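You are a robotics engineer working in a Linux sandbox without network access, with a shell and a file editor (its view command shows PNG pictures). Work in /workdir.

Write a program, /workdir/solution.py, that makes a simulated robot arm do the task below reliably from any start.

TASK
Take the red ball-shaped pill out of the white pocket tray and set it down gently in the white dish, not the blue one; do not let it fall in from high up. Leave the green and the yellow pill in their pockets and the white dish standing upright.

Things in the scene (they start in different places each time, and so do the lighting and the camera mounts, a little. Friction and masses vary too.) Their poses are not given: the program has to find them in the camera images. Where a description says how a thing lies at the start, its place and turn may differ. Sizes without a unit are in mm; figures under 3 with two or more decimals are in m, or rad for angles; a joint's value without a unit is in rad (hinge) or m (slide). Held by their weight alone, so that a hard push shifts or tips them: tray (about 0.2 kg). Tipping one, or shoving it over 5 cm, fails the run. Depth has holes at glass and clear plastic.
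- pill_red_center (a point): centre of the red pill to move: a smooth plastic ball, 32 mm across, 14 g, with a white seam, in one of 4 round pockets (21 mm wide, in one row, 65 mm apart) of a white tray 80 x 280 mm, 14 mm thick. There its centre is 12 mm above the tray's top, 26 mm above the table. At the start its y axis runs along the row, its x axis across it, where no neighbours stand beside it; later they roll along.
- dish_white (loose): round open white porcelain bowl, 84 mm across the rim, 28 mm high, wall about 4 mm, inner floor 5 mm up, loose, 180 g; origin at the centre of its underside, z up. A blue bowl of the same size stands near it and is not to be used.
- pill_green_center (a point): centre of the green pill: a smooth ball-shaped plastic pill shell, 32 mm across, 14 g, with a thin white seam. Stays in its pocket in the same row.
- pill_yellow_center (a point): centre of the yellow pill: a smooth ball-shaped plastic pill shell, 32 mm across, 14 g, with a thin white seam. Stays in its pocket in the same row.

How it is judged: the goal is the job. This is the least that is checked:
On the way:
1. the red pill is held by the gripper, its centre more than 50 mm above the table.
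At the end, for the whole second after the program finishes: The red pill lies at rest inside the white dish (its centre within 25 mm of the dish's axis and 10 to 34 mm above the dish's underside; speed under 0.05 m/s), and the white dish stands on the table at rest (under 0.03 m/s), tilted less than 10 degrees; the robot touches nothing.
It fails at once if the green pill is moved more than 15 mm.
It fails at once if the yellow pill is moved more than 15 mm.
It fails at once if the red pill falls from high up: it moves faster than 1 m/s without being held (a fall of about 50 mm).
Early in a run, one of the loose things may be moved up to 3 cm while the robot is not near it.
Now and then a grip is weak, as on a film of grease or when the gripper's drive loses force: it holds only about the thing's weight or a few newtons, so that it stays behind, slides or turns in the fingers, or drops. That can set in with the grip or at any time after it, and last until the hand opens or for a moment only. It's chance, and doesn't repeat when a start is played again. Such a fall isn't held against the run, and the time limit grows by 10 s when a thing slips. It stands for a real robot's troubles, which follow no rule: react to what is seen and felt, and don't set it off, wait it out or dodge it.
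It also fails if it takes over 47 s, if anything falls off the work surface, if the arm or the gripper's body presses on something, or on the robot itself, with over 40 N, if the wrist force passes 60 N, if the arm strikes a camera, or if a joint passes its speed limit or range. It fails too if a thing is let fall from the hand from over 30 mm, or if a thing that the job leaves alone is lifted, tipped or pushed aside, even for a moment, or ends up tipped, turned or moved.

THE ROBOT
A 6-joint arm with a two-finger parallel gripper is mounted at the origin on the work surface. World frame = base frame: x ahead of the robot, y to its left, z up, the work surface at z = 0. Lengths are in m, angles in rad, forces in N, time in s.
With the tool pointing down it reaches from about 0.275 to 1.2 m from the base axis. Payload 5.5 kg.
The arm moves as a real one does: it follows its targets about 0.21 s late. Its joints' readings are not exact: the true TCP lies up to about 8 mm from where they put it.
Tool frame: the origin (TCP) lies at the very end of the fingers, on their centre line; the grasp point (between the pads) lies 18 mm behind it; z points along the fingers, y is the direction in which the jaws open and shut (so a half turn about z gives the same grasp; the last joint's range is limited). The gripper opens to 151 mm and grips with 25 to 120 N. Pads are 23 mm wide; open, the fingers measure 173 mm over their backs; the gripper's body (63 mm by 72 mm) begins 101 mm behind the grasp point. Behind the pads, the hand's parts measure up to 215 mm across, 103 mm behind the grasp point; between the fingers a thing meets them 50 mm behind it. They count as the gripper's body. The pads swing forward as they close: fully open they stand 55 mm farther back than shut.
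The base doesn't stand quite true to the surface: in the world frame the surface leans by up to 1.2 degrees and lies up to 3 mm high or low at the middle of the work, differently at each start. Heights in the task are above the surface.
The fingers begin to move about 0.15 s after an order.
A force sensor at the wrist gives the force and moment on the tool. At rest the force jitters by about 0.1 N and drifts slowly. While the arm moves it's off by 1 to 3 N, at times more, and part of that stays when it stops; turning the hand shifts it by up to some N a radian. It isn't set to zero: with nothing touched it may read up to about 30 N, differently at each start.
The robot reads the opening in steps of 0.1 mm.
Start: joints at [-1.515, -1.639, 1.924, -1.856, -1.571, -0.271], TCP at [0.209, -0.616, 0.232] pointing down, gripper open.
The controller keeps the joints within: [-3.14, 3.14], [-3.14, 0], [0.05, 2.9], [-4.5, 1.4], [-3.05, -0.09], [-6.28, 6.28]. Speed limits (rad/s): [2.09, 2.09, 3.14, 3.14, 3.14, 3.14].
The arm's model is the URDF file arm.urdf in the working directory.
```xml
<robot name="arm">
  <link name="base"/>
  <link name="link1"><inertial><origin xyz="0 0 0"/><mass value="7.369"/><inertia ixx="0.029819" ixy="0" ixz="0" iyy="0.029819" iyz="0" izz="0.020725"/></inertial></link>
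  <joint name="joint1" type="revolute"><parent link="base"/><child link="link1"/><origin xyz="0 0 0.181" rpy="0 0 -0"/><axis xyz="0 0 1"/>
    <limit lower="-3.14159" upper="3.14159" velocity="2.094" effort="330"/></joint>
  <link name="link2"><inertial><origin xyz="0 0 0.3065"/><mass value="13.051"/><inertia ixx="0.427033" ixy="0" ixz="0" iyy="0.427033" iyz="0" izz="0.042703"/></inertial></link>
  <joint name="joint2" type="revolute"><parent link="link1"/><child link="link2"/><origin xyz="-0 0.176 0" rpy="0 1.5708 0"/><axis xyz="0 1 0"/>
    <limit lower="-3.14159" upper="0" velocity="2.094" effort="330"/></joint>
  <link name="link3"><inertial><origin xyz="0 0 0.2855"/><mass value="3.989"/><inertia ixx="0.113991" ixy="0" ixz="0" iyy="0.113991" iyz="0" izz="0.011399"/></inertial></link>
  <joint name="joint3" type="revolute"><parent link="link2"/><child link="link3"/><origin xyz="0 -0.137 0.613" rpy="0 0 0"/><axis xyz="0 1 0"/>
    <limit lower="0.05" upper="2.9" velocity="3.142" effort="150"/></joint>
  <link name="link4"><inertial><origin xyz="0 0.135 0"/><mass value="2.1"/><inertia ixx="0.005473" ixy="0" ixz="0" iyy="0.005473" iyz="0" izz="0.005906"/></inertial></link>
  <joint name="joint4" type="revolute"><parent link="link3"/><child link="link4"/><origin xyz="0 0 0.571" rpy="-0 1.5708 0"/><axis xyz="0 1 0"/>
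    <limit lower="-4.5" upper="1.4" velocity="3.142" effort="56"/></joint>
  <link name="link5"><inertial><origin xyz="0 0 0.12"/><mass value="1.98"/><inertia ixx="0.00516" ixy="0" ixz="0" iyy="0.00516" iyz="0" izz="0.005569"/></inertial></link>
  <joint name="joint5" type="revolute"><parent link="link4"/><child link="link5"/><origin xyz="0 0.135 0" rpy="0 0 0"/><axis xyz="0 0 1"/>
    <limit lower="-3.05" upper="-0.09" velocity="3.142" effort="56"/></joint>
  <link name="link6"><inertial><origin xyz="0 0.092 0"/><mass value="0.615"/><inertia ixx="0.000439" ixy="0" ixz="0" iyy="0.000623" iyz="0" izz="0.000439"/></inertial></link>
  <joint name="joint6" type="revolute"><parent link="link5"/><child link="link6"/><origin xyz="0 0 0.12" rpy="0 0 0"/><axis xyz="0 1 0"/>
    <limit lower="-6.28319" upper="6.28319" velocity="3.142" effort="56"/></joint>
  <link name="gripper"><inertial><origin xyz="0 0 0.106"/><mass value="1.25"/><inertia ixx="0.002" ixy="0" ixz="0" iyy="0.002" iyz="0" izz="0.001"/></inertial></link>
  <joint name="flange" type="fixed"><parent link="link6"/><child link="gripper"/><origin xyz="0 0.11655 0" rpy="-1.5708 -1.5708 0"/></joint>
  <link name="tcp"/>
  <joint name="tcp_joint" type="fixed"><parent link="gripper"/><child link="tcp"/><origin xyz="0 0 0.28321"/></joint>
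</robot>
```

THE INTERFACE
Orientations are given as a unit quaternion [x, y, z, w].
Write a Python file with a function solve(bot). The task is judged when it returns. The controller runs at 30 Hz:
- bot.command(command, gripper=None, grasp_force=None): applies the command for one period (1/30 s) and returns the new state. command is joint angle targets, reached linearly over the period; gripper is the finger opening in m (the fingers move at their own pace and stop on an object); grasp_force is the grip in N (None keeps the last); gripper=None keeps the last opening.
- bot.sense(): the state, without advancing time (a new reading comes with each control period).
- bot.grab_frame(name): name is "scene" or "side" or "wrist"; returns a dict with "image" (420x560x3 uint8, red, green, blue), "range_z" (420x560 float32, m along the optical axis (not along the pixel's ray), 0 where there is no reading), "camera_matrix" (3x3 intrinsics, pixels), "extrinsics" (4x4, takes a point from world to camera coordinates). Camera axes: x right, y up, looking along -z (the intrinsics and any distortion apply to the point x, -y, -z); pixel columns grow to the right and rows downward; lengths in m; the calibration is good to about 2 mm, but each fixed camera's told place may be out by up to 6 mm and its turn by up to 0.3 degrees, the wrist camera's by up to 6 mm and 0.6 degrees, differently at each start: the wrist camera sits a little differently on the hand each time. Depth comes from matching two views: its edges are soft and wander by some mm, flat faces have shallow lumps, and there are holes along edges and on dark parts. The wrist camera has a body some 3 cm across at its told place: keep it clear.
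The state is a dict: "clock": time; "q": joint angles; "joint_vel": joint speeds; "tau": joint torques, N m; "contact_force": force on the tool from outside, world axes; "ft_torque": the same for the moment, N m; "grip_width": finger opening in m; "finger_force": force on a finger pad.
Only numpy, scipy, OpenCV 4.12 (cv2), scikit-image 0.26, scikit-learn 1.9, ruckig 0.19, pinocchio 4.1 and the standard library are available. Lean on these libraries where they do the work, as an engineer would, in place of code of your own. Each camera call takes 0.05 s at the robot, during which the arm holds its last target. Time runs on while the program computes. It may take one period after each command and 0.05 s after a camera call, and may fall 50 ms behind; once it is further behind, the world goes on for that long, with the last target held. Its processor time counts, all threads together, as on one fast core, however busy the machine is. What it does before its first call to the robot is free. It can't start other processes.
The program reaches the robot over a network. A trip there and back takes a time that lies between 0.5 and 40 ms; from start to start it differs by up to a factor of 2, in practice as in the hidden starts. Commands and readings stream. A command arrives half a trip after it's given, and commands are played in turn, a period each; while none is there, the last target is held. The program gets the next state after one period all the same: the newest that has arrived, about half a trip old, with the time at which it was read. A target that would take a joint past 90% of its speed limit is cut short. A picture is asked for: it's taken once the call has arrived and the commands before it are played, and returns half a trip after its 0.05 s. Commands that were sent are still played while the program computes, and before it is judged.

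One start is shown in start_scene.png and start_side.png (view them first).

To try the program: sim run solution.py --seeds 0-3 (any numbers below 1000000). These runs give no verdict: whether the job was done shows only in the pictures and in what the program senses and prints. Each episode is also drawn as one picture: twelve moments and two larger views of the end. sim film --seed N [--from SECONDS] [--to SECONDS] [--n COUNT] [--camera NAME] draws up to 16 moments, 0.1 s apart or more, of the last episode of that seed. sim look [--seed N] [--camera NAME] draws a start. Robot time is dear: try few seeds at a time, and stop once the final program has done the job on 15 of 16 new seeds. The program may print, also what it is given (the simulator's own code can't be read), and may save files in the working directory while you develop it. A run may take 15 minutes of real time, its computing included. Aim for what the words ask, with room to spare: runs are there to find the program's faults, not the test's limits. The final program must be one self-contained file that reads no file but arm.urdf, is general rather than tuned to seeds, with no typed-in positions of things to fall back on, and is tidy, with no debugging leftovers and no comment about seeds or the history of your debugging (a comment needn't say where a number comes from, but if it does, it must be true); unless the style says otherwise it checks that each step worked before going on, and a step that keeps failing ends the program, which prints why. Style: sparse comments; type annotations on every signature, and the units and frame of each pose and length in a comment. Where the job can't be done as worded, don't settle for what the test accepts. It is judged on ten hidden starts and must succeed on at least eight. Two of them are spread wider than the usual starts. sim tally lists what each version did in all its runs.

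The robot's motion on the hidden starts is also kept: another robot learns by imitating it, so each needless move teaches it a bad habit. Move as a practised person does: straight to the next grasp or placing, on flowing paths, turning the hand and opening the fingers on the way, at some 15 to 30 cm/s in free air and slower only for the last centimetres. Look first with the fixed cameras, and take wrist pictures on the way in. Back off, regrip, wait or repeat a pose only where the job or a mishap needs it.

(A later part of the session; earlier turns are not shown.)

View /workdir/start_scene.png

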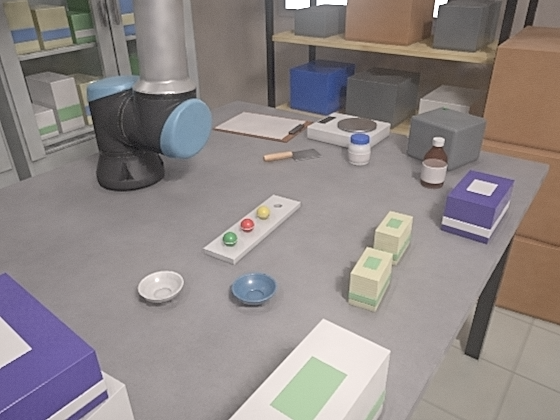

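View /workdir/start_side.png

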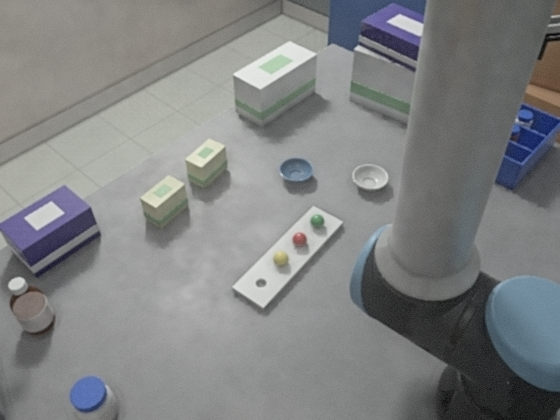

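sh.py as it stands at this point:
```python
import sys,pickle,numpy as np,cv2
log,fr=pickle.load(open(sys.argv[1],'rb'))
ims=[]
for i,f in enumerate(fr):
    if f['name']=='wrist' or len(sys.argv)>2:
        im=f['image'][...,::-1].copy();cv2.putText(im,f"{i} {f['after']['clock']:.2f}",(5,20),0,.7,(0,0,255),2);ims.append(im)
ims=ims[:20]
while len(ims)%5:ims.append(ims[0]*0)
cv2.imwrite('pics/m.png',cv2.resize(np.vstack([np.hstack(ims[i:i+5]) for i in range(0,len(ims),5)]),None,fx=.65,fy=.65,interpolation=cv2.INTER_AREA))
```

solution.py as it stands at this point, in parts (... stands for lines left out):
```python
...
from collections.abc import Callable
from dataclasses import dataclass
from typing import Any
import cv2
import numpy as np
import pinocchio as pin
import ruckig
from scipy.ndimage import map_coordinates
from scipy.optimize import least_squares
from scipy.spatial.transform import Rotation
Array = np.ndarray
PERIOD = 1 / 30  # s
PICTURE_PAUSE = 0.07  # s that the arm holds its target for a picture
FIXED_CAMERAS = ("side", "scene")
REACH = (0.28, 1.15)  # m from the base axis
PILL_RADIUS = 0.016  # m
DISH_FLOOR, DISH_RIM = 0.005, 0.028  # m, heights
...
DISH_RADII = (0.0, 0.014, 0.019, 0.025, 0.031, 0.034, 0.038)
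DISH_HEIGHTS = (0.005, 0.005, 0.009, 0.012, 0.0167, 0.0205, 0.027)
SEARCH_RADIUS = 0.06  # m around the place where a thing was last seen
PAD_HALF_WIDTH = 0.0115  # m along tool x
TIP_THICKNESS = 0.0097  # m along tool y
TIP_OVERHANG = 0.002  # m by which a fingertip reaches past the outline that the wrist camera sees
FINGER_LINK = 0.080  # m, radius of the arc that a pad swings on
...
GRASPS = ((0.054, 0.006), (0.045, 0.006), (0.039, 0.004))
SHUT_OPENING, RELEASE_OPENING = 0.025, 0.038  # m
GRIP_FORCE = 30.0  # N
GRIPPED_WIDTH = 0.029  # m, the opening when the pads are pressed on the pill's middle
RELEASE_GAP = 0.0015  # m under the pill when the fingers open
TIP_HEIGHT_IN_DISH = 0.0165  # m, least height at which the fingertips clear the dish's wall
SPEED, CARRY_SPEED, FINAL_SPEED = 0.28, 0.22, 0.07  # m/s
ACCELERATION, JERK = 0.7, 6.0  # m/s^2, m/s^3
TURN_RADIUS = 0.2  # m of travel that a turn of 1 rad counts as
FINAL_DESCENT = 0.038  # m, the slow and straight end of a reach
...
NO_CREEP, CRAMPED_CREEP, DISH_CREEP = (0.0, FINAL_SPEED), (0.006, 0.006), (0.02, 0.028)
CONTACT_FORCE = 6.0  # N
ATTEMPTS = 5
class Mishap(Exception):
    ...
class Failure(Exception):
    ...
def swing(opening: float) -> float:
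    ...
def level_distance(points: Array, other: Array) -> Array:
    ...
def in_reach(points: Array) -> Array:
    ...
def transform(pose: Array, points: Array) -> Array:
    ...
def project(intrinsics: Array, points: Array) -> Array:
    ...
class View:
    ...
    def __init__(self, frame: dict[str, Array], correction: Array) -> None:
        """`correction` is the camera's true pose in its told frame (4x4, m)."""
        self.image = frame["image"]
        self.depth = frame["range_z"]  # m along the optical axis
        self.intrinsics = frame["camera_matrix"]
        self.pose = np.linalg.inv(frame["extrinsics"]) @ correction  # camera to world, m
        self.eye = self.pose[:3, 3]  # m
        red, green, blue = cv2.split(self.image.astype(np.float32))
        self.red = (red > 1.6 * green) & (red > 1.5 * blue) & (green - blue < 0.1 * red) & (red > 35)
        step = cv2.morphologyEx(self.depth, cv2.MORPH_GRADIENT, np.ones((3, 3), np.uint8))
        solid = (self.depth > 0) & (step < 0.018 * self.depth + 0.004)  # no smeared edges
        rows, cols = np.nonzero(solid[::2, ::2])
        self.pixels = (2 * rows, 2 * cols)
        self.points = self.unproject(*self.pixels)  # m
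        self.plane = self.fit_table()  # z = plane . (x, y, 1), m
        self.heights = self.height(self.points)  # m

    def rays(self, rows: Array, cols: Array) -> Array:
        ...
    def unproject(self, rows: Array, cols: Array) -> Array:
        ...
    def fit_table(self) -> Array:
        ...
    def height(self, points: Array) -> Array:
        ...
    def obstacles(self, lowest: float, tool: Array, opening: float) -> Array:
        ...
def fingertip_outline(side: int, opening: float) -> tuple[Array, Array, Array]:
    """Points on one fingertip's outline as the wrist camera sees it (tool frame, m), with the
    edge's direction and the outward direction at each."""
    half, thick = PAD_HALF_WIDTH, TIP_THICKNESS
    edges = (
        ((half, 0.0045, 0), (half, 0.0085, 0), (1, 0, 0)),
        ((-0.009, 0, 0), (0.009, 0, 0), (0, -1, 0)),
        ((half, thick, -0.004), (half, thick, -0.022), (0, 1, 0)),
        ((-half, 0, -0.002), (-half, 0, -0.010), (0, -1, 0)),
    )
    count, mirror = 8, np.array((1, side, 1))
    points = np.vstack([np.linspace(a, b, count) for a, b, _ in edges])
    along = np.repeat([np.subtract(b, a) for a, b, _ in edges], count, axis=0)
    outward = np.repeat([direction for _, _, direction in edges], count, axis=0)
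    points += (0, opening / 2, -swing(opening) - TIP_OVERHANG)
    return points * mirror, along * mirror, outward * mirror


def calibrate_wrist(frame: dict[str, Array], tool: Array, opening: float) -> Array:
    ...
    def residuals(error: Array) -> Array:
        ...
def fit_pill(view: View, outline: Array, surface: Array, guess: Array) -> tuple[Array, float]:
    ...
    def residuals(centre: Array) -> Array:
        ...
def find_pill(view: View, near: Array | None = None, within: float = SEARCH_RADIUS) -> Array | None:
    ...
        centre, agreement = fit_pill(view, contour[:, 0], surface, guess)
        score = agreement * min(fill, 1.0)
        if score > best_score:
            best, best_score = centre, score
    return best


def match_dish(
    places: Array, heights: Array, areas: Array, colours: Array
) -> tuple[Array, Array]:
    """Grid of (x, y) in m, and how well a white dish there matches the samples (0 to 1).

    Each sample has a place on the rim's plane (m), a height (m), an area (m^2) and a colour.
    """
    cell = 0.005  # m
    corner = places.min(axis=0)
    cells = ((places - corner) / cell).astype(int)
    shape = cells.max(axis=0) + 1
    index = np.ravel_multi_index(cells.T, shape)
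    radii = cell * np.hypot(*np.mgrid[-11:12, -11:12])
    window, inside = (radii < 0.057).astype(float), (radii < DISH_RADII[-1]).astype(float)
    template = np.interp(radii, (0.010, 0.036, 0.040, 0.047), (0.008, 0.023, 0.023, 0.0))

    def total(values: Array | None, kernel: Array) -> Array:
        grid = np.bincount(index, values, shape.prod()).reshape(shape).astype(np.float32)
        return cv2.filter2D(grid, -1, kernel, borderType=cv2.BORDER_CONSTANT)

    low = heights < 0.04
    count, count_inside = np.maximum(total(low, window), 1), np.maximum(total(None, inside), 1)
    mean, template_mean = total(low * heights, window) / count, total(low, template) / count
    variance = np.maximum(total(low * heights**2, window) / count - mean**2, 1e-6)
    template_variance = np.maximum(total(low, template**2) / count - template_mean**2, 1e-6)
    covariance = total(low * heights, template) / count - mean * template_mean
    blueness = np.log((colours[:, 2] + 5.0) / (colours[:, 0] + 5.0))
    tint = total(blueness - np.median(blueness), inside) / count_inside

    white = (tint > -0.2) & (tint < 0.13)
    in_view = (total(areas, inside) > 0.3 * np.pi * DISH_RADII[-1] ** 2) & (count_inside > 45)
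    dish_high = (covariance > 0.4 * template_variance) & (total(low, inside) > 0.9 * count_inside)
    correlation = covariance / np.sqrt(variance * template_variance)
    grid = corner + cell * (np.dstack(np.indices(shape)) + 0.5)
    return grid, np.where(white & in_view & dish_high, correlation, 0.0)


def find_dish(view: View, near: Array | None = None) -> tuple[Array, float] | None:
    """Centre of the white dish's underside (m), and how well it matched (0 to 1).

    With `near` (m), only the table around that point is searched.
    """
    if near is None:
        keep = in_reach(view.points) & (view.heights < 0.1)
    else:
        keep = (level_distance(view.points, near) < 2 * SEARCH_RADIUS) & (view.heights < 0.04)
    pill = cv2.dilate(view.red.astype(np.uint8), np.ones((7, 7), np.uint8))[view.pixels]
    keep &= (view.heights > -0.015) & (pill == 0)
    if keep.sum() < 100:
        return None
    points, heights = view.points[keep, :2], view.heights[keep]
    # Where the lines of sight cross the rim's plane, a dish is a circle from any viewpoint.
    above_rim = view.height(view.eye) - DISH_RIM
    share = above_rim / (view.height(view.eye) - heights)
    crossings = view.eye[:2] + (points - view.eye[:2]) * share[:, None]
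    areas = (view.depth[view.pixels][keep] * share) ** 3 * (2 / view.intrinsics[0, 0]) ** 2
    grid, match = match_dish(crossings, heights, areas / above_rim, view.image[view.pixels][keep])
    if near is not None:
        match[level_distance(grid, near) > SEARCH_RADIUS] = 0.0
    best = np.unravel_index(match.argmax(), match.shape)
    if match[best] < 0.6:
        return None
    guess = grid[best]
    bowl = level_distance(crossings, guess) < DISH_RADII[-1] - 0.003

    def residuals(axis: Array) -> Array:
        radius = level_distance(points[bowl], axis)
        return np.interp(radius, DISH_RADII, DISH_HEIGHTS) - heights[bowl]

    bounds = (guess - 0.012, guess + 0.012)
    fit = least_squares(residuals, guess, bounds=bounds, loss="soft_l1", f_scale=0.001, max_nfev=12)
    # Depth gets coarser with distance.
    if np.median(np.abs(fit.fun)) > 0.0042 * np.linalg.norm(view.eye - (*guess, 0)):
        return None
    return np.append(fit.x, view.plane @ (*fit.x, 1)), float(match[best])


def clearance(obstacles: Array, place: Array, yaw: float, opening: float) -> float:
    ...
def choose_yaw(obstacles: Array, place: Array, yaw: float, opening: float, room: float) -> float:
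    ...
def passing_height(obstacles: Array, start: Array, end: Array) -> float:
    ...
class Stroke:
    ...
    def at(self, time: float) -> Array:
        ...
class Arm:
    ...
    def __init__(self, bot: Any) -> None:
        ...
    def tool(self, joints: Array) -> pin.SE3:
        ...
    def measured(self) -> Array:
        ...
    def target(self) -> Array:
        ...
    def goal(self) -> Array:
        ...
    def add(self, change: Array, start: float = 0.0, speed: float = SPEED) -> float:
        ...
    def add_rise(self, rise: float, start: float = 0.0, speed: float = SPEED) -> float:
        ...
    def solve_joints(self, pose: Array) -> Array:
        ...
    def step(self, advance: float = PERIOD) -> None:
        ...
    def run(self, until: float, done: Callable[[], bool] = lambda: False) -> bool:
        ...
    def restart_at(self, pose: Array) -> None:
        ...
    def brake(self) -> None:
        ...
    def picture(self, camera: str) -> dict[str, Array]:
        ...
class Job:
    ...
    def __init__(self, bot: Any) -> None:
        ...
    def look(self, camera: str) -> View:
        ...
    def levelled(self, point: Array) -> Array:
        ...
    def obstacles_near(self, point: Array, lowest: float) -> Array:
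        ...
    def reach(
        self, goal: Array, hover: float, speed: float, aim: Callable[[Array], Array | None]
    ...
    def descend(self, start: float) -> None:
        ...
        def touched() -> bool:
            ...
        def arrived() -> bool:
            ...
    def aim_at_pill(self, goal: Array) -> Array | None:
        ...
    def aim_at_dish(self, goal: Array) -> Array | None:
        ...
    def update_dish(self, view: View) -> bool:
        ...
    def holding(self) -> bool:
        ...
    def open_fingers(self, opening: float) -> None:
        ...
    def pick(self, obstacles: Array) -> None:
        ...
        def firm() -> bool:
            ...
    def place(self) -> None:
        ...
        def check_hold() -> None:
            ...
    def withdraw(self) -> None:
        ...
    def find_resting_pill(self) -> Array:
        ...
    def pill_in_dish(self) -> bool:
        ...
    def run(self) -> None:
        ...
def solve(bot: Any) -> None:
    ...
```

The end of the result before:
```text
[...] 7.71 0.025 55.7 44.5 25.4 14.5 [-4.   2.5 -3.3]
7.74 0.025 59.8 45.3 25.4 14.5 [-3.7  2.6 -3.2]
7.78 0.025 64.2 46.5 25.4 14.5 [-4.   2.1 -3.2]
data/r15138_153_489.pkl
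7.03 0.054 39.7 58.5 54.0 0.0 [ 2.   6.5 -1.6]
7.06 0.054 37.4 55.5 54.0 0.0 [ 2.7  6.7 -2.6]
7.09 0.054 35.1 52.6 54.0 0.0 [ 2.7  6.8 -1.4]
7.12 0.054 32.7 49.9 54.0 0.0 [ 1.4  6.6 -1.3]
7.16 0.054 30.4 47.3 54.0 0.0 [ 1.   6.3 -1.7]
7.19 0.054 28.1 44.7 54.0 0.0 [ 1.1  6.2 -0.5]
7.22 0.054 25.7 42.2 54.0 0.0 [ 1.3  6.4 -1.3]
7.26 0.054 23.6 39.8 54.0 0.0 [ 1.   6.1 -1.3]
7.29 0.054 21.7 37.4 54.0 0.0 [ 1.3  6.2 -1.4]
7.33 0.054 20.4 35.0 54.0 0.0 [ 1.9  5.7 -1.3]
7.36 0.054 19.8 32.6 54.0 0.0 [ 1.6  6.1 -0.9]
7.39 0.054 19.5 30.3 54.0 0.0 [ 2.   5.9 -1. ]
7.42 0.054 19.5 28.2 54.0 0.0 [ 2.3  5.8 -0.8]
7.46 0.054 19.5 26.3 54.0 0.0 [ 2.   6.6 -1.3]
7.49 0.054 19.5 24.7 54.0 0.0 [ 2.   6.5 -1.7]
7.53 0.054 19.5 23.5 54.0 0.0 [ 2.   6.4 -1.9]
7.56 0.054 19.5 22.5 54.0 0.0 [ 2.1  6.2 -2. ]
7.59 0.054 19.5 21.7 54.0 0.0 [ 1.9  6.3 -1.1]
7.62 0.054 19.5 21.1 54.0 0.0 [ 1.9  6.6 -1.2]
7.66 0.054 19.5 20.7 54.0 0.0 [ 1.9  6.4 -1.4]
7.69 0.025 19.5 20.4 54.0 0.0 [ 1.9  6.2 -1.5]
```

```bash
cd /workdir; awk 'length>100{print FILENAME": "FNR": "length}' solution.py; python -m pyflakes solution.py 2>&1 | head; sed -n '/^class Job/,$p' solution.py
```

```text
solution.py: 102: 101
class Job:
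    """Picks the red pill up, wherever it lies, and sets it down in the white dish."""

    def __init__(self, bot: Any) -> None:
        self.arm = arm = Arm(bot)
        views = {camera: View(bot.grab_frame(camera), np.eye(4)) for camera in FIXED_CAMERAS}
        frame, tool = bot.grab_frame("wrist"), arm.tool(arm.joints).homogeneous
        self.correction = calibrate_wrist(frame, tool, arm.opening)
        # Takes a point from the tool frame to the wrist camera's true frame, m
        self.tool_to_camera = np.linalg.inv(self.correction) @ frame["extrinsics"] @ tool

        pills = [(pill, view) for view in views.values() if (pill := find_pill(view)) is not None]
        dishes = {camera: dish for camera, view in views.items() if (dish := find_dish(view))}
        if not pills or not dishes:
            raise Failure(f"no fixed camera shows the {'white dish' if pills else 'red pill'}")
        self.pill, self.view = pills[0]  # centre (m), and the view that gives the table's plane
        self.dish_camera = max(dishes, key=lambda camera: dishes[camera][1])
        self.dish = dishes[self.dish_camera][0]  # centre of the underside, m
        seen = np.vstack([view.obstacles(0.025, tool, arm.opening) for view in views.values()])
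        self.obstacles = seen[level_distance(seen, self.pill) > 0.035]  # (x, y, height), m
        self.tall = self.obstacles[self.obstacles[:, 2] > 0.055]
        self.creep = NO_CREEP  # how the present reach ends
        self.pill_above_tcp = 0.0  # m, of its centre while it is held

    def look(self, camera: str) -> View:
        return View(self.arm.picture(camera), self.correction if camera == "wrist" else np.eye(4))

    def levelled(self, point: Array) -> Array:
        """A point (m) as (x, y, height)."""
        return np.append(point[:2], self.view.height(point))

    def obstacles_near(self, point: Array, lowest: float) -> Array:
        """(x, y, height) in m of what the newest wrist view shows around a point (m) above a
        height (m), and of the tall things that the fixed cameras saw there."""
        tool = self.view.pose @ self.tool_to_camera
        seen = self.view.obstacles(lowest, tool, self.arm.state["grip_width"])
        obstacles = np.vstack((seen, self.tall))
        return obstacles[level_distance(obstacles, point) < 0.17]

    def reach(
        self, goal: Array, hover: float, speed: float, aim: Callable[[Array], Array | None]
    ) -> None:
        """Move the hand to the pose `goal` in one arc that comes down from `hover` (m) above it.

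        `aim` takes the goal and returns a better one from the newest wrist view, or None.
        The last stretch starts only when two views agree.
        """
        arm = self.arm
        start = arm.goal()
        table = goal[2] - self.view.height(goal[:3])  # z, m
        cruise = max(goal[2] + hover, table + passing_height(self.obstacles, start, goal) + 0.03)
        risen = arm.add_rise(cruise - start[2]) if cruise > start[2] + 0.01 else arm.time
        above = arm.add(np.array((*goal[:2], cruise, goal[3])) - arm.goal(), risen - 0.35, speed)
        lowered = arm.add_rise(goal[2] + FINAL_DESCENT - cruise, max(above - 0.35, risen))

        arm.run(max(lowered - 0.68, risen))
        sighted = False
        for _ in range(8):
            self.view = self.look("wrist")
            better = aim(goal)
            if better is None:
                arm.run(arm.time + 0.12)
                continue
            change, goal = better - goal, better
            corrected = arm.add(change)
            if sighted and np.linalg.norm(change[:3]) < 0.004 and abs(change[3]) < 0.1:
                self.descend(lowered - 0.28)
                return
            sighted = True
            arm.run(max(corrected, lowered) - 0.4)
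        raise Mishap("the wrist camera gave no steady view of the goal")

    def descend(self, start: float) -> None:
        """Go down the last stretch from `start` (s) on, and stop on touching something."""
        arm, forces = self.arm, []
        creep, creep_speed = self.creep
        end = arm.add_rise(creep - FINAL_DESCENT, start, FINAL_SPEED)
        if creep:
            end = arm.add_rise(-creep, end - 0.13, creep_speed)
        goal = arm.goal()

        def touched() -> bool:
            forces.append(arm.state["contact_force"][2])
            return forces[-1] - np.median(forces) > CONTACT_FORCE

        def arrived() -> bool:
            return np.linalg.norm((arm.measured() - goal)[:3]) < 0.0015

        arm.run(start + 0.3)
        if not arm.run(end + 1.0, lambda: touched() or arrived()):
            raise Mishap("the hand did not arrive")
        if touched():
            stop = arm.measured()[:3]  # m
            if stop[2] - goal[2] > 0.0035:
                raise Mishap("the hand touched something on the way down")
            arm.restart_at(np.append(stop + (0, 0, 0.0005), goal[3]))

    def aim_at_pill(self, goal: Array) -> Array | None:
        """The hand pose for the grasp; also sets the opening for it."""
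        pill = find_pill(self.view, self.pill)
        if pill is None:
            return None
        self.pill, room = pill, 0.004  # m
        obstacles = self.obstacles_near(pill, self.view.height(pill) - 0.007)
        obstacles = obstacles[level_distance(obstacles, pill) > PILL_RADIUS + 0.005]
        for opening, depth in GRASPS:
            self.pill_above_tcp = depth + swing(2 * PILL_RADIUS)
            tcp = pill - (0, 0, self.pill_above_tcp)
            yaw = choose_yaw(obstacles, self.levelled(tcp), goal[3], opening, room)
            cramped = clearance(obstacles, self.levelled(tcp), yaw, opening) < 0.75 * room
            if not cramped:
                break
        self.arm.opening, self.creep = opening, CRAMPED_CREEP if cramped else NO_CREEP
        return np.append(tcp, yaw)

    def aim_at_dish(self, goal: Array) -> Array | None:
        """The hand pose for the release, from the dish and from how the pill sits in the hand."""
        if not self.update_dish(self.view):
            return None
        held_at = (self.view.pose @ self.tool_to_camera)[:3, 3]
        pill = find_pill(self.view, held_at, 0.025)
        if pill is not None:
            self.pill_above_tcp = pill[2] - held_at[2]
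        for_pill = DISH_FLOOR + PILL_RADIUS + RELEASE_GAP - self.pill_above_tcp
        for_fingers = TIP_HEIGHT_IN_DISH - swing(2 * PILL_RADIUS)
        tcp = self.dish + (0, 0, max(for_pill, for_fingers))
        obstacles = self.obstacles_near(tcp, 0.045)
        yaw = choose_yaw(obstacles, self.levelled(tcp), goal[3], RELEASE_OPENING, 0.006)
        return np.append(tcp, yaw)

    def update_dish(self, view: View) -> bool:
        """Take the dish's place from a view; tells whether the view shows it."""
        dish = find_dish(view, self.dish)
        if dish:
            self.dish = dish[0]
        return dish is not None

    def holding(self) -> bool:
        """Whether the fingers have stopped on something no wider than the pill."""
        width, force = self.arm.state["grip_width"], self.arm.state["finger_force"]
        stopped = width > SHUT_OPENING + 0.002 or force > 3.0
        return self.arm.opening == SHUT_OPENING and stopped and width < 2 * PILL_RADIUS + 0.005

    def open_fingers(self, opening: float) -> None:
        """Open to `opening` (m), and wait until the fingers are nearly there."""
        arm = self.arm
        arm.opening = opening
        if not arm.run(arm.time + 1.5, lambda: arm.state["grip_width"] > opening - 0.003):
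            raise Failure("the fingers do not open")

    def pick(self, obstacles: Array) -> None:
        """Grasp the pill, turning the hand on the way to suit `obstacles` (x, y, height in m)."""
        arm = self.arm
        if not in_reach(self.pill):
            raise Failure("the pill lies out of reach")
        start = arm.goal()
        arm.opening, depth = GRASPS[0]
        tcp = self.pill - (0, 0, depth)  # m
        yaw = choose_yaw(obstacles, self.levelled(tcp), start[3], arm.opening, 0.04)
        hover = np.clip(0.4 * level_distance(tcp, start), 0.065, 0.11)  # m
        self.reach(np.append(tcp, yaw), hover, SPEED, self.aim_at_pill)

        def firm() -> bool:
            return arm.state["finger_force"] > 0.6 * GRIP_FORCE

        for _ in range(3):
            arm.opening = SHUT_OPENING
            # While the fingers close, see whether the dish has been moved.
            self.update_dish(self.look(self.dish_camera))
            arm.run(arm.time + 0.6, firm)
            closed_on_pill = self.holding()
            if closed_on_pill and firm():
                return
            self.open_fingers(GRASPS[-1][0])
            if not closed_on_pill:
                raise Mishap("the fingers did not close on the pill")
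            print(f"{arm.state['clock']:.1f} s: the grip is weak")
        raise Mishap("the grip stays weak")

    def place(self) -> None:
        """Carry the pill to the dish and let go of it just above the floor."""
        arm = self.arm
        place = np.append(self.dish[:2], TIP_HEIGHT_IN_DISH)  # (x, y, height), m
        tcp = self.dish + (0, 0, TIP_HEIGHT_IN_DISH)  # m
        yaw = choose_yaw(self.tall, place, arm.goal()[3], RELEASE_OPENING, 0.025)
        least_width = min(arm.state["grip_width"], GRIPPED_WIDTH) - 0.0012  # m

        def check_hold() -> None:
            if not self.holding() or arm.state["grip_width"] < least_width:
                raise Mishap("the pill slipped")

        self.creep, arm.watch = DISH_CREEP, check_hold
        try:
            self.reach(np.append(tcp, yaw), 0.065, CARRY_SPEED, self.aim_at_dish)
        finally:
            arm.watch = None
        self.open_fingers(RELEASE_OPENING)

    def withdraw(self) -> None:
        """Raise the hand until the wrist camera sees what is under it."""
        rise = 0.085 - self.view.height(self.arm.goal()[:3])  # m
        if rise > 0.015:
            self.arm.run(self.arm.add_rise(rise) - 0.1)

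    def find_resting_pill(self) -> Array:
        """Centre of the pill (m), once it has stopped rolling."""
        arm, misses = self.arm, 0
        last: dict[str, Array] = {}  # by camera
        deadline = arm.time + 25.0
        while arm.time < deadline:
            for camera in ("wrist", *FIXED_CAMERAS):
                view = self.look(camera)
                pill = find_pill(view)
                if pill is not None:
                    break
            if pill is None:
                misses += 1
                if misses > 6:
                    raise Failure("no camera shows the pill")
                if misses in (2, 4):
                    arm.run(arm.add_rise(0.08))
            else:
                # Depth is noisy, so only a move across the line of sight counts.
                sight = (pill - view.eye) / np.linalg.norm(pill - view.eye)
                if camera in last and np.linalg.norm(np.cross(pill - last[camera], sight)) < 0.002:
                    self.view = view
                    return pill
                last[camera] = pill
            arm.run(arm.time + 0.2)
        raise Failure("the pill does not come to rest")

    def pill_in_dish(self) -> bool:
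        self.update_dish(self.view)
        return level_distance(self.pill, self.dish) < 0.025 and self.view.height(self.pill) < 0.034

    def run(self) -> None:
        for attempt in range(ATTEMPTS):
            try:
                if not self.holding():
                    self.pick(self.tall if attempt else self.obstacles)
                self.place()
            except Mishap as mishap:
                print(f"{self.arm.state['clock']:.1f} s: {mishap}")
                self.arm.brake()
            self.withdraw()
            if self.holding():
                continue
            self.arm.opening = max(self.arm.opening, RELEASE_OPENING)
            self.pill = self.find_resting_pill()
            if self.pill_in_dish():
                off = 1000 * level_distance(self.pill, self.dish)  # mm
                print(f"Done: the red pill rests in the white dish, {off:.0f} mm off its axis.")
                return
        raise Failure(f"the pill is not in the dish after {ATTEMPTS} attempts")


def solve(bot: Any) -> None:
    try:
        Job(bot).run()
    except Failure as failure:
        print(f"Stopped: {failure}.")
```

```bash
cd /workdir; python - <<'E'
s=open('solution.py').read()
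def rep(a,b):
    global s
    assert s.count(a)==1,a
    s=s.replace(a,b)
rep('''        red, green, blue = cv2.split(self.image.astype(np.float32))
        self.red = (red > 1.6 * green) & (red > 1.5 * blue) & (green - blue < 0.1 * red) & (red > 35)
''','''        r, g, b = cv2.split(self.image.astype(np.float32))
        self.red = (r > 1.6 * g) & (r > 1.5 * b) & (g - b < 0.1 * r) & (r > 35)
''')
rep('''def match_dish(
    places: Array, heights: Array, areas: Array, colours: Array
) -> tuple[Array, Array]:''','''def match_dish(places: Array, heights: Array, areas: Array, colours: Array) -> tuple[Array, Array]:''')
rep('''        risen = arm.add_rise(cruise''','''        # The times (s) at which the rise, the travel and the lowering end; they overlap a little.
        risen = arm.add_rise(cruise''')
rep("self.tall = self.obstacles[self.obstacles[:, 2] > 0.055]\n","self.tall = self.obstacles[self.obstacles[:, 2] > 0.055]  # (x, y, height), m\n")
rep("[:3, 3]\n        pill = find_pill(self.view, held_at","[:3, 3]  # TCP, m\n        pill = find_pill(self.view, held_at")
rep("        for_pill = DISH","        # The TCP's least heights (m) at which the pill and the fingertips stay clear of the dish\n        for_pill = DISH")
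rep("        creep, creep_speed = self.creep\n","        creep, creep_speed = self.creep  # m, m/s\n")
rep("    guess = grid[best]\n","    guess = grid[best]  # (x, y), m\n")
rep("    half, thick = PAD_HALF_WIDTH, TIP_THICKNESS\n","    half, thick = PAD_HALF_WIDTH, TIP_THICKNESS\n    # Each edge's two ends, m from the middle of the pad's front edge, and its outward direction\n")
open('solution.py','w').write(s)
E
awk 'length>100' solution.py; md5sum solution.py; sim run solution.py --seeds 100-103; sim run solution.py --seeds 104-107
```

```text
b4a536fd3ca5c049b72f7e2551a76ac7  solution.py
seed 100: ran (11.43 s, 0.07 s of it while the program computed)
  peaks (forces smoothed over 0.04 s; joint_speed as a share of its limit): {'wrist_N': 2.87, 'joint_speed': 0.35}
  printed:
    Done: the red pill rests in the white dish, 1 mm off its axis.
seed 101: ran (11.47 s, 0.08 s of it while the program computed)
  peaks (forces smoothed over 0.04 s; joint_speed as a share of its limit): {'wrist_N': 3.04, 'joint_speed': 0.29}
  printed:
    Done: the red pill rests in the white dish, 1 mm off its axis.
seed 102: ran (11.19 s, 0.07 s of it while the program computed)
  peaks (forces smoothed over 0.04 s; joint_speed as a share of its limit): {'wrist_N': 1.64, 'joint_speed': 0.3}
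  printed:
    Done: the red pill rests in the white dish, 1 mm off its axis.
seed 103: ran (12.02 s, 0.1 s of it while the program computed)
  peaks (forces smoothed over 0.04 s; joint_speed as a share of its limit): {'wrist_N': 3.18, 'joint_speed': 0.31}
  printed:
    Done: the red pill rests in the white dish, 1 mm off its axis.
seed 100 drawn, picture: /workdir/pics/film_25_100.png
seed 101 drawn, picture: /workdir/pics/film_25_101.png
seed 102 drawn, picture: /workdir/pics/film_25_102.png
seed 103 drawn, picture: /workdir/pics/film_25_103.png
4 run
seed 104: ran (11.22 s, 0.08 s of it while the program computed)
  peaks (forces smoothed over 0.04 s; joint_speed as a share of its limit): {'wrist_N': 2.68, 'joint_speed': 0.33}
  printed:
    Done: the red pill rests in the white dish, 2 mm off its axis.
seed 105: ran (11.57 s, 0.11 s of it while the program computed)
  peaks (forces smoothed over 0.04 s; joint_speed as a share of its limit): {'wrist_N': 2.38, 'joint_speed': 0.3}
  printed:
    Done: the red pill rests in the white dish, 1 mm off its axis.
seed 106: ran (11.18 s, 0.09 s of it while the program computed)
  peaks (forces smoothed over 0.04 s; joint_speed as a share of its limit): {'wrist_N': 1.8, 'joint_speed': 0.28}
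  printed:
    Done: the red pill rests in the white dish, 1 mm off its axis.
seed 107: ran (10.34 s, 0.08 s of it while the program computed)
  peaks (forces smoothed over 0.04 s; joint_speed as a share of its limit): {'wrist_N': 2.96, 'joint_speed': 0.27}
  printed:
    Done: the red pill rests in the white dish, 1 mm off its axis.
seed 104 drawn, picture: /workdir/pics/film_29_104.png
seed 105 drawn, picture: /workdir/pics/film_29_105.png
seed 106 drawn, picture: /workdir/pics/film_29_106.png
seed 107 drawn, picture: /workdir/pics/film_29_107.png
4 run
```

```bash
cd /workdir; cat > ends.py <<'E'
import sys,glob,cv2,numpy as np
ims=[]
for s in sys.argv[1:]:
    im=cv2.imread(sorted(glob.glob(f'pics/film_*_{s}.png'))[-1])
    a=cv2.resize(np.hstack([im[:225,:300],im[450:675,900:]]),(900,338));b=cv2.resize(im[675:],(900,338))
    t=np.hstack([a[40:300,40:420],a[40:300,490:870],b[40:300,110:340]]);cv2.putText(t,s,(5,20),0,.7,(0,0,255),2);ims.append(t)
cv2.imwrite('pics/m.png',np.vstack([np.hstack(ims[i:i+2]) for i in range(0,len(ims),2)]))
E
python ends.py 100 101 102 103 104 105 106 107; sim film --seed 103 --from 4.6 --to 10.6 --n 16 --camera wrist
```

View /workdir/pics/m.png

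```text
picture: /workdir/pics/part_0_103.png
```

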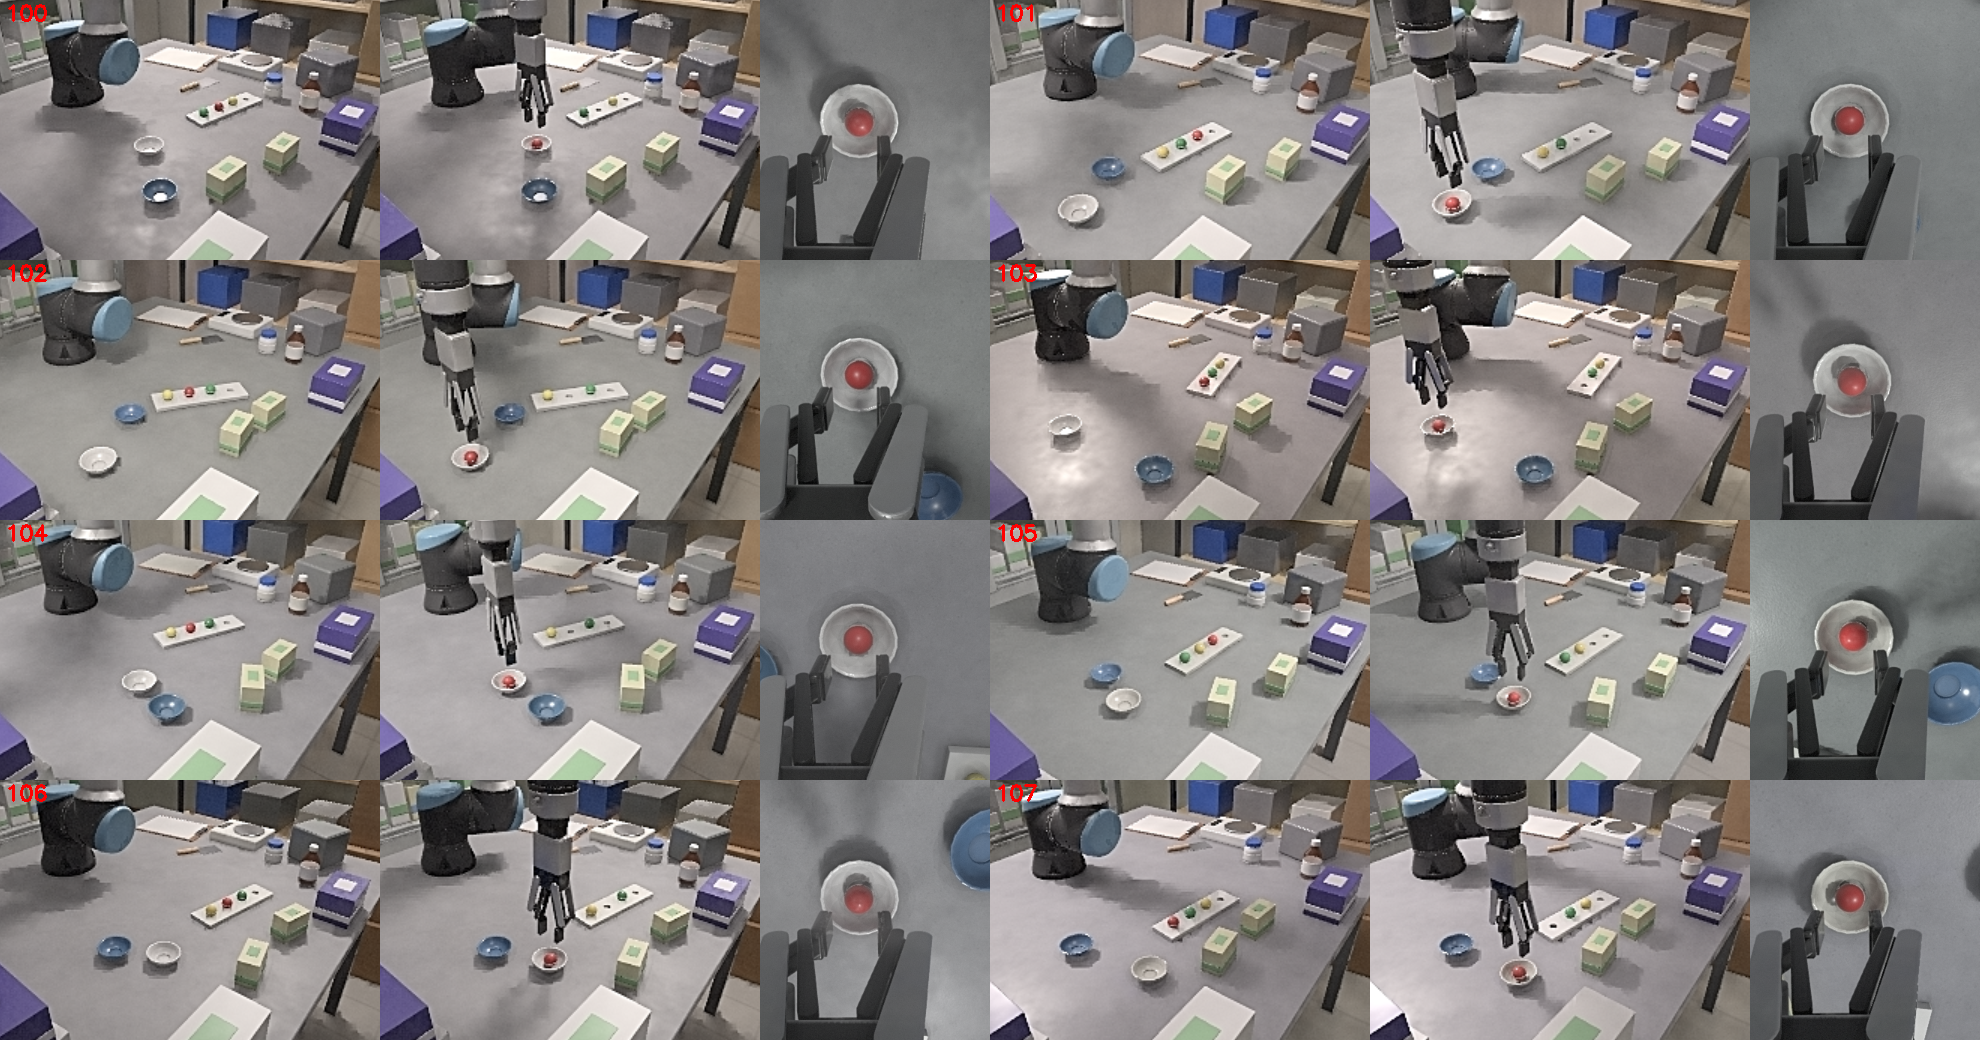

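View /workdir/pics/part_0_103.png

```bash
cd /workdir; sim run solution.py --seeds 108-111 | grep -v drawn; sim run solution.py --seeds 112-115 | grep -v drawn; python ends.py 108 109 110 111 112 113 114 115
```

View /workdir/pics/m.png

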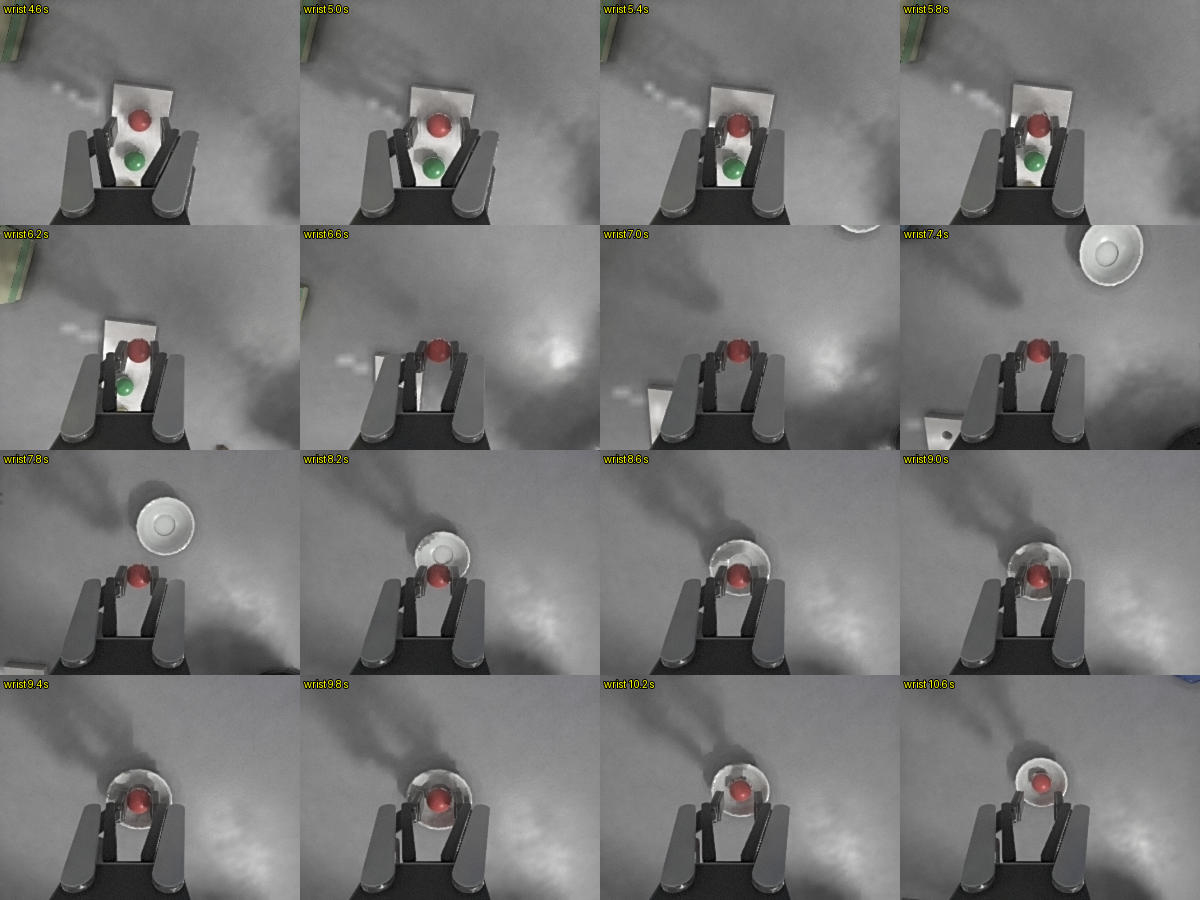

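```text
seed 108: ran (11.01 s, 0.09 s of it while the program computed)
  peaks (forces smoothed over 0.04 s; joint_speed as a share of its limit): {'wrist_N': 1.79, 'joint_speed': 0.33}
  printed:
    Done: the red pill rests in the white dish, 1 mm off its axis.
seed 109: ran (11.22 s, 0.1 s of it while the program computed)
  peaks (forces smoothed over 0.04 s; joint_speed as a share of its limit): {'wrist_N': 2.76, 'joint_speed': 0.39}
  printed:
    Done: the red pill rests in the white dish, 1 mm off its axis.
seed 110: ran (15.18 s, 0.08 s of it while the program computed)
  peaks (forces smoothed over 0.04 s; joint_speed as a share of its limit): {'wrist_N': 3.45, 'joint_speed': 0.32}
  printed:
    5.7 s: the pill slipped
    Done: the red pill rests in the white dish, 2 mm off its axis.
seed 111: ran (10.99 s, 0.08 s of it while the program computed)
  peaks (forces smoothed over 0.04 s; joint_speed as a share of its limit): {'wrist_N': 2.77, 'joint_speed': 0.28}
  printed:
    Done: the red pill rests in the white dish, 1 mm off its axis.
4 run
seed 112: ran (11.71 s, 0.07 s of it while the program computed)
  peaks (forces smoothed over 0.04 s; joint_speed as a share of its limit): {'wrist_N': 1.77, 'joint_speed': 0.36}
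  printed:
    Done: the red pill rests in the white dish, 0 mm off its axis.
seed 113: ran (11.59 s, 0.07 s of it while the program computed)
  peaks (forces smoothed over 0.04 s; joint_speed as a share of its limit): {'wrist_N': 1.93, 'joint_speed': 0.32}
  printed:
    Done: the red pill rests in the white dish, 1 mm off its axis.
seed 114: ran (11.76 s, 0.1 s of it while the program computed)
  peaks (forces smoothed over 0.04 s; joint_speed as a share of its limit): {'wrist_N': 3.65, 'joint_speed': 0.37}
  printed:
    Done: the red pill rests in the white dish, 2 mm off its axis.
seed 115: ran (11.5 s, 0.1 s of it while the program computed)
  peaks (forces smoothed over 0.04 s; joint_speed as a share of its limit): {'wrist_N': 1.57, 'joint_speed': 0.29}
  printed:
    Done: the red pill rests in the white dish, 1 mm off its axis.
4 run
```

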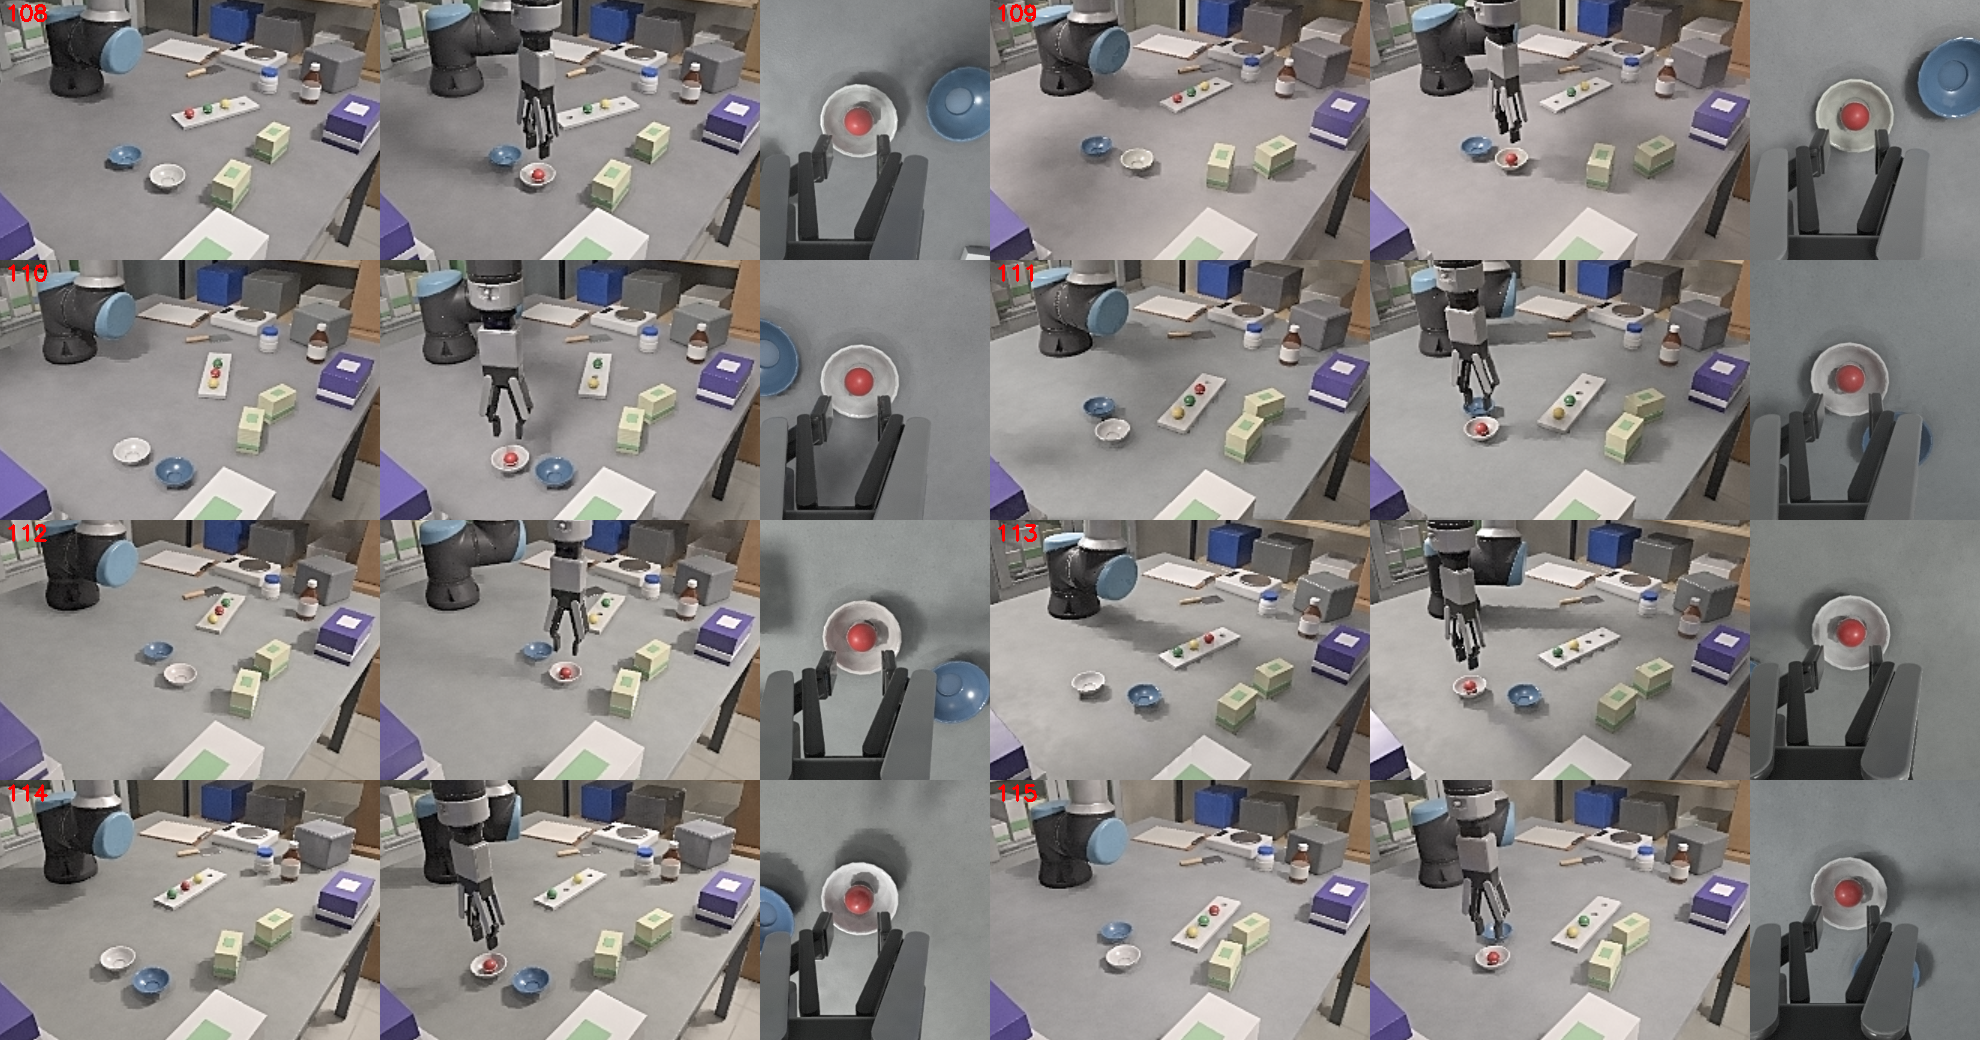

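```bash
cd /workdir; sim film --seed 110 --from 5.2 --to 9.7 --n 16 --camera wrist; sim tally | tail -8; mkdir -p dev; mv probe*.py v*.py t[0-9].py an.py sh.py ends.py replay.py mkdev.py dev.py touch.py drop.py blue.py late.py data dev/; rm -rf __pycache__; md5sum solution.py; ls; cp $(ls -t pics/part_*_110.png | head -1) pics/m.png
```

View /workdir/pics/m.png

```text
picture: /workdir/pics/part_1_110.png
version 6, dev.py: 1 runs, on seeds 7; peak wrist force 4 N, highest fall 8 mm, largest shift of a thing to be left alone 2 mm
version 7, dev.py: 1 runs, on seeds 8; peak wrist force 4 N, highest fall 36 mm, largest shift of a thing to be left alone 0 mm
version 8, dev.py: 1 runs, on seeds 6; peak wrist force 4 N, highest fall 0 mm, largest shift of a thing to be left alone 0 mm
version 9, dev.py: 1 runs, on seeds 9; peak wrist force 5 N, highest fall 3 mm, largest shift of a thing to be left alone 1 mm
version 10, dev.py: 1 runs, on seeds 10; peak wrist force 4 N, highest fall 1 mm, largest shift of a thing to be left alone 1 mm
version 11, dev.py: 2 runs, on seeds 11-12; peak wrist force 60 N, highest fall 13 mm, largest shift of a thing to be left alone 1 mm
version 12, dev.py: 2 runs, on seeds 11-12; peak wrist force 2 N, highest fall 15 mm, largest shift of a thing to be left alone 1 mm
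version 13, solution.py as it stands: 16 runs, on seeds 100-115; peak wrist force 4 N, highest fall 1 mm, largest shift of a thing to be left alone 1 mm
b4a536fd3ca5c049b72f7e2551a76ac7  solution.py
arm.urdf
dev
pics
solution.py
start_scene.png
start_side.png
```

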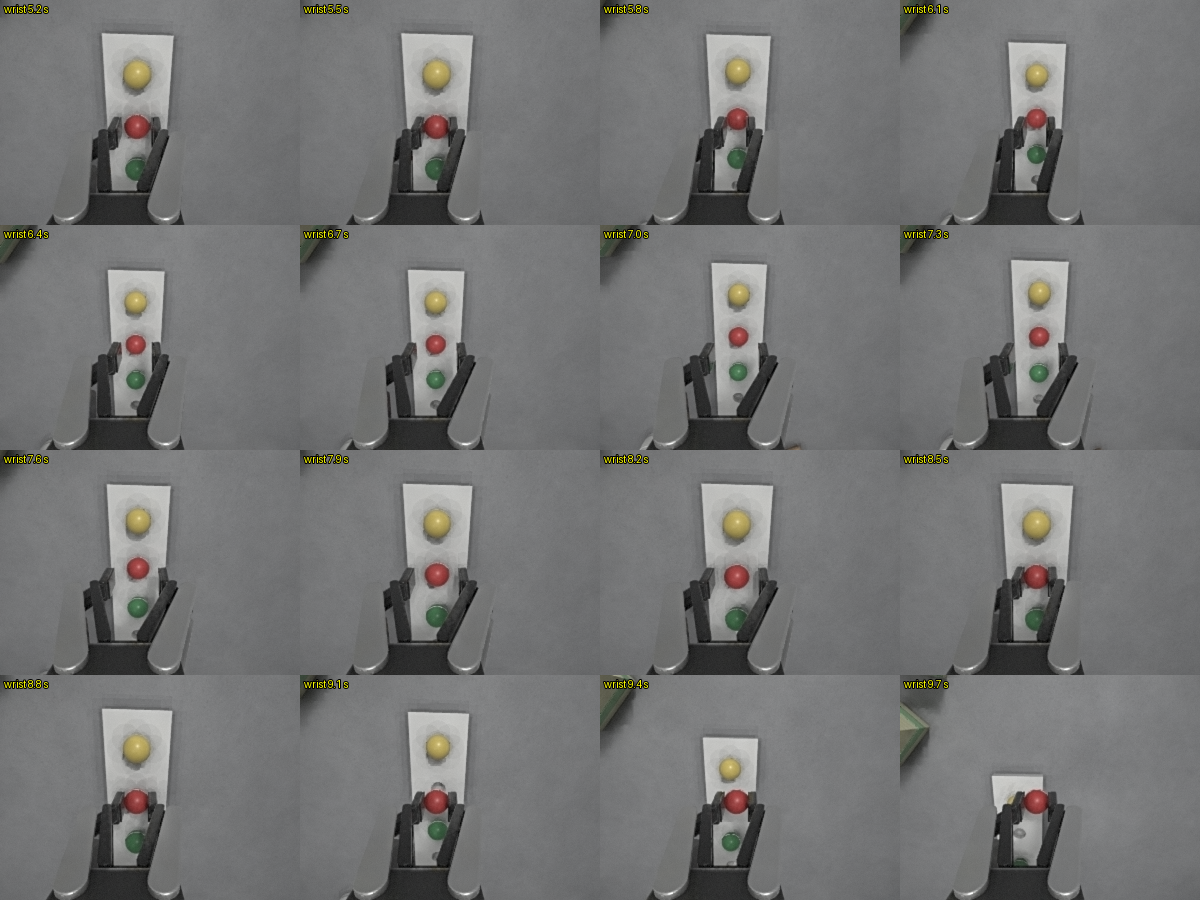

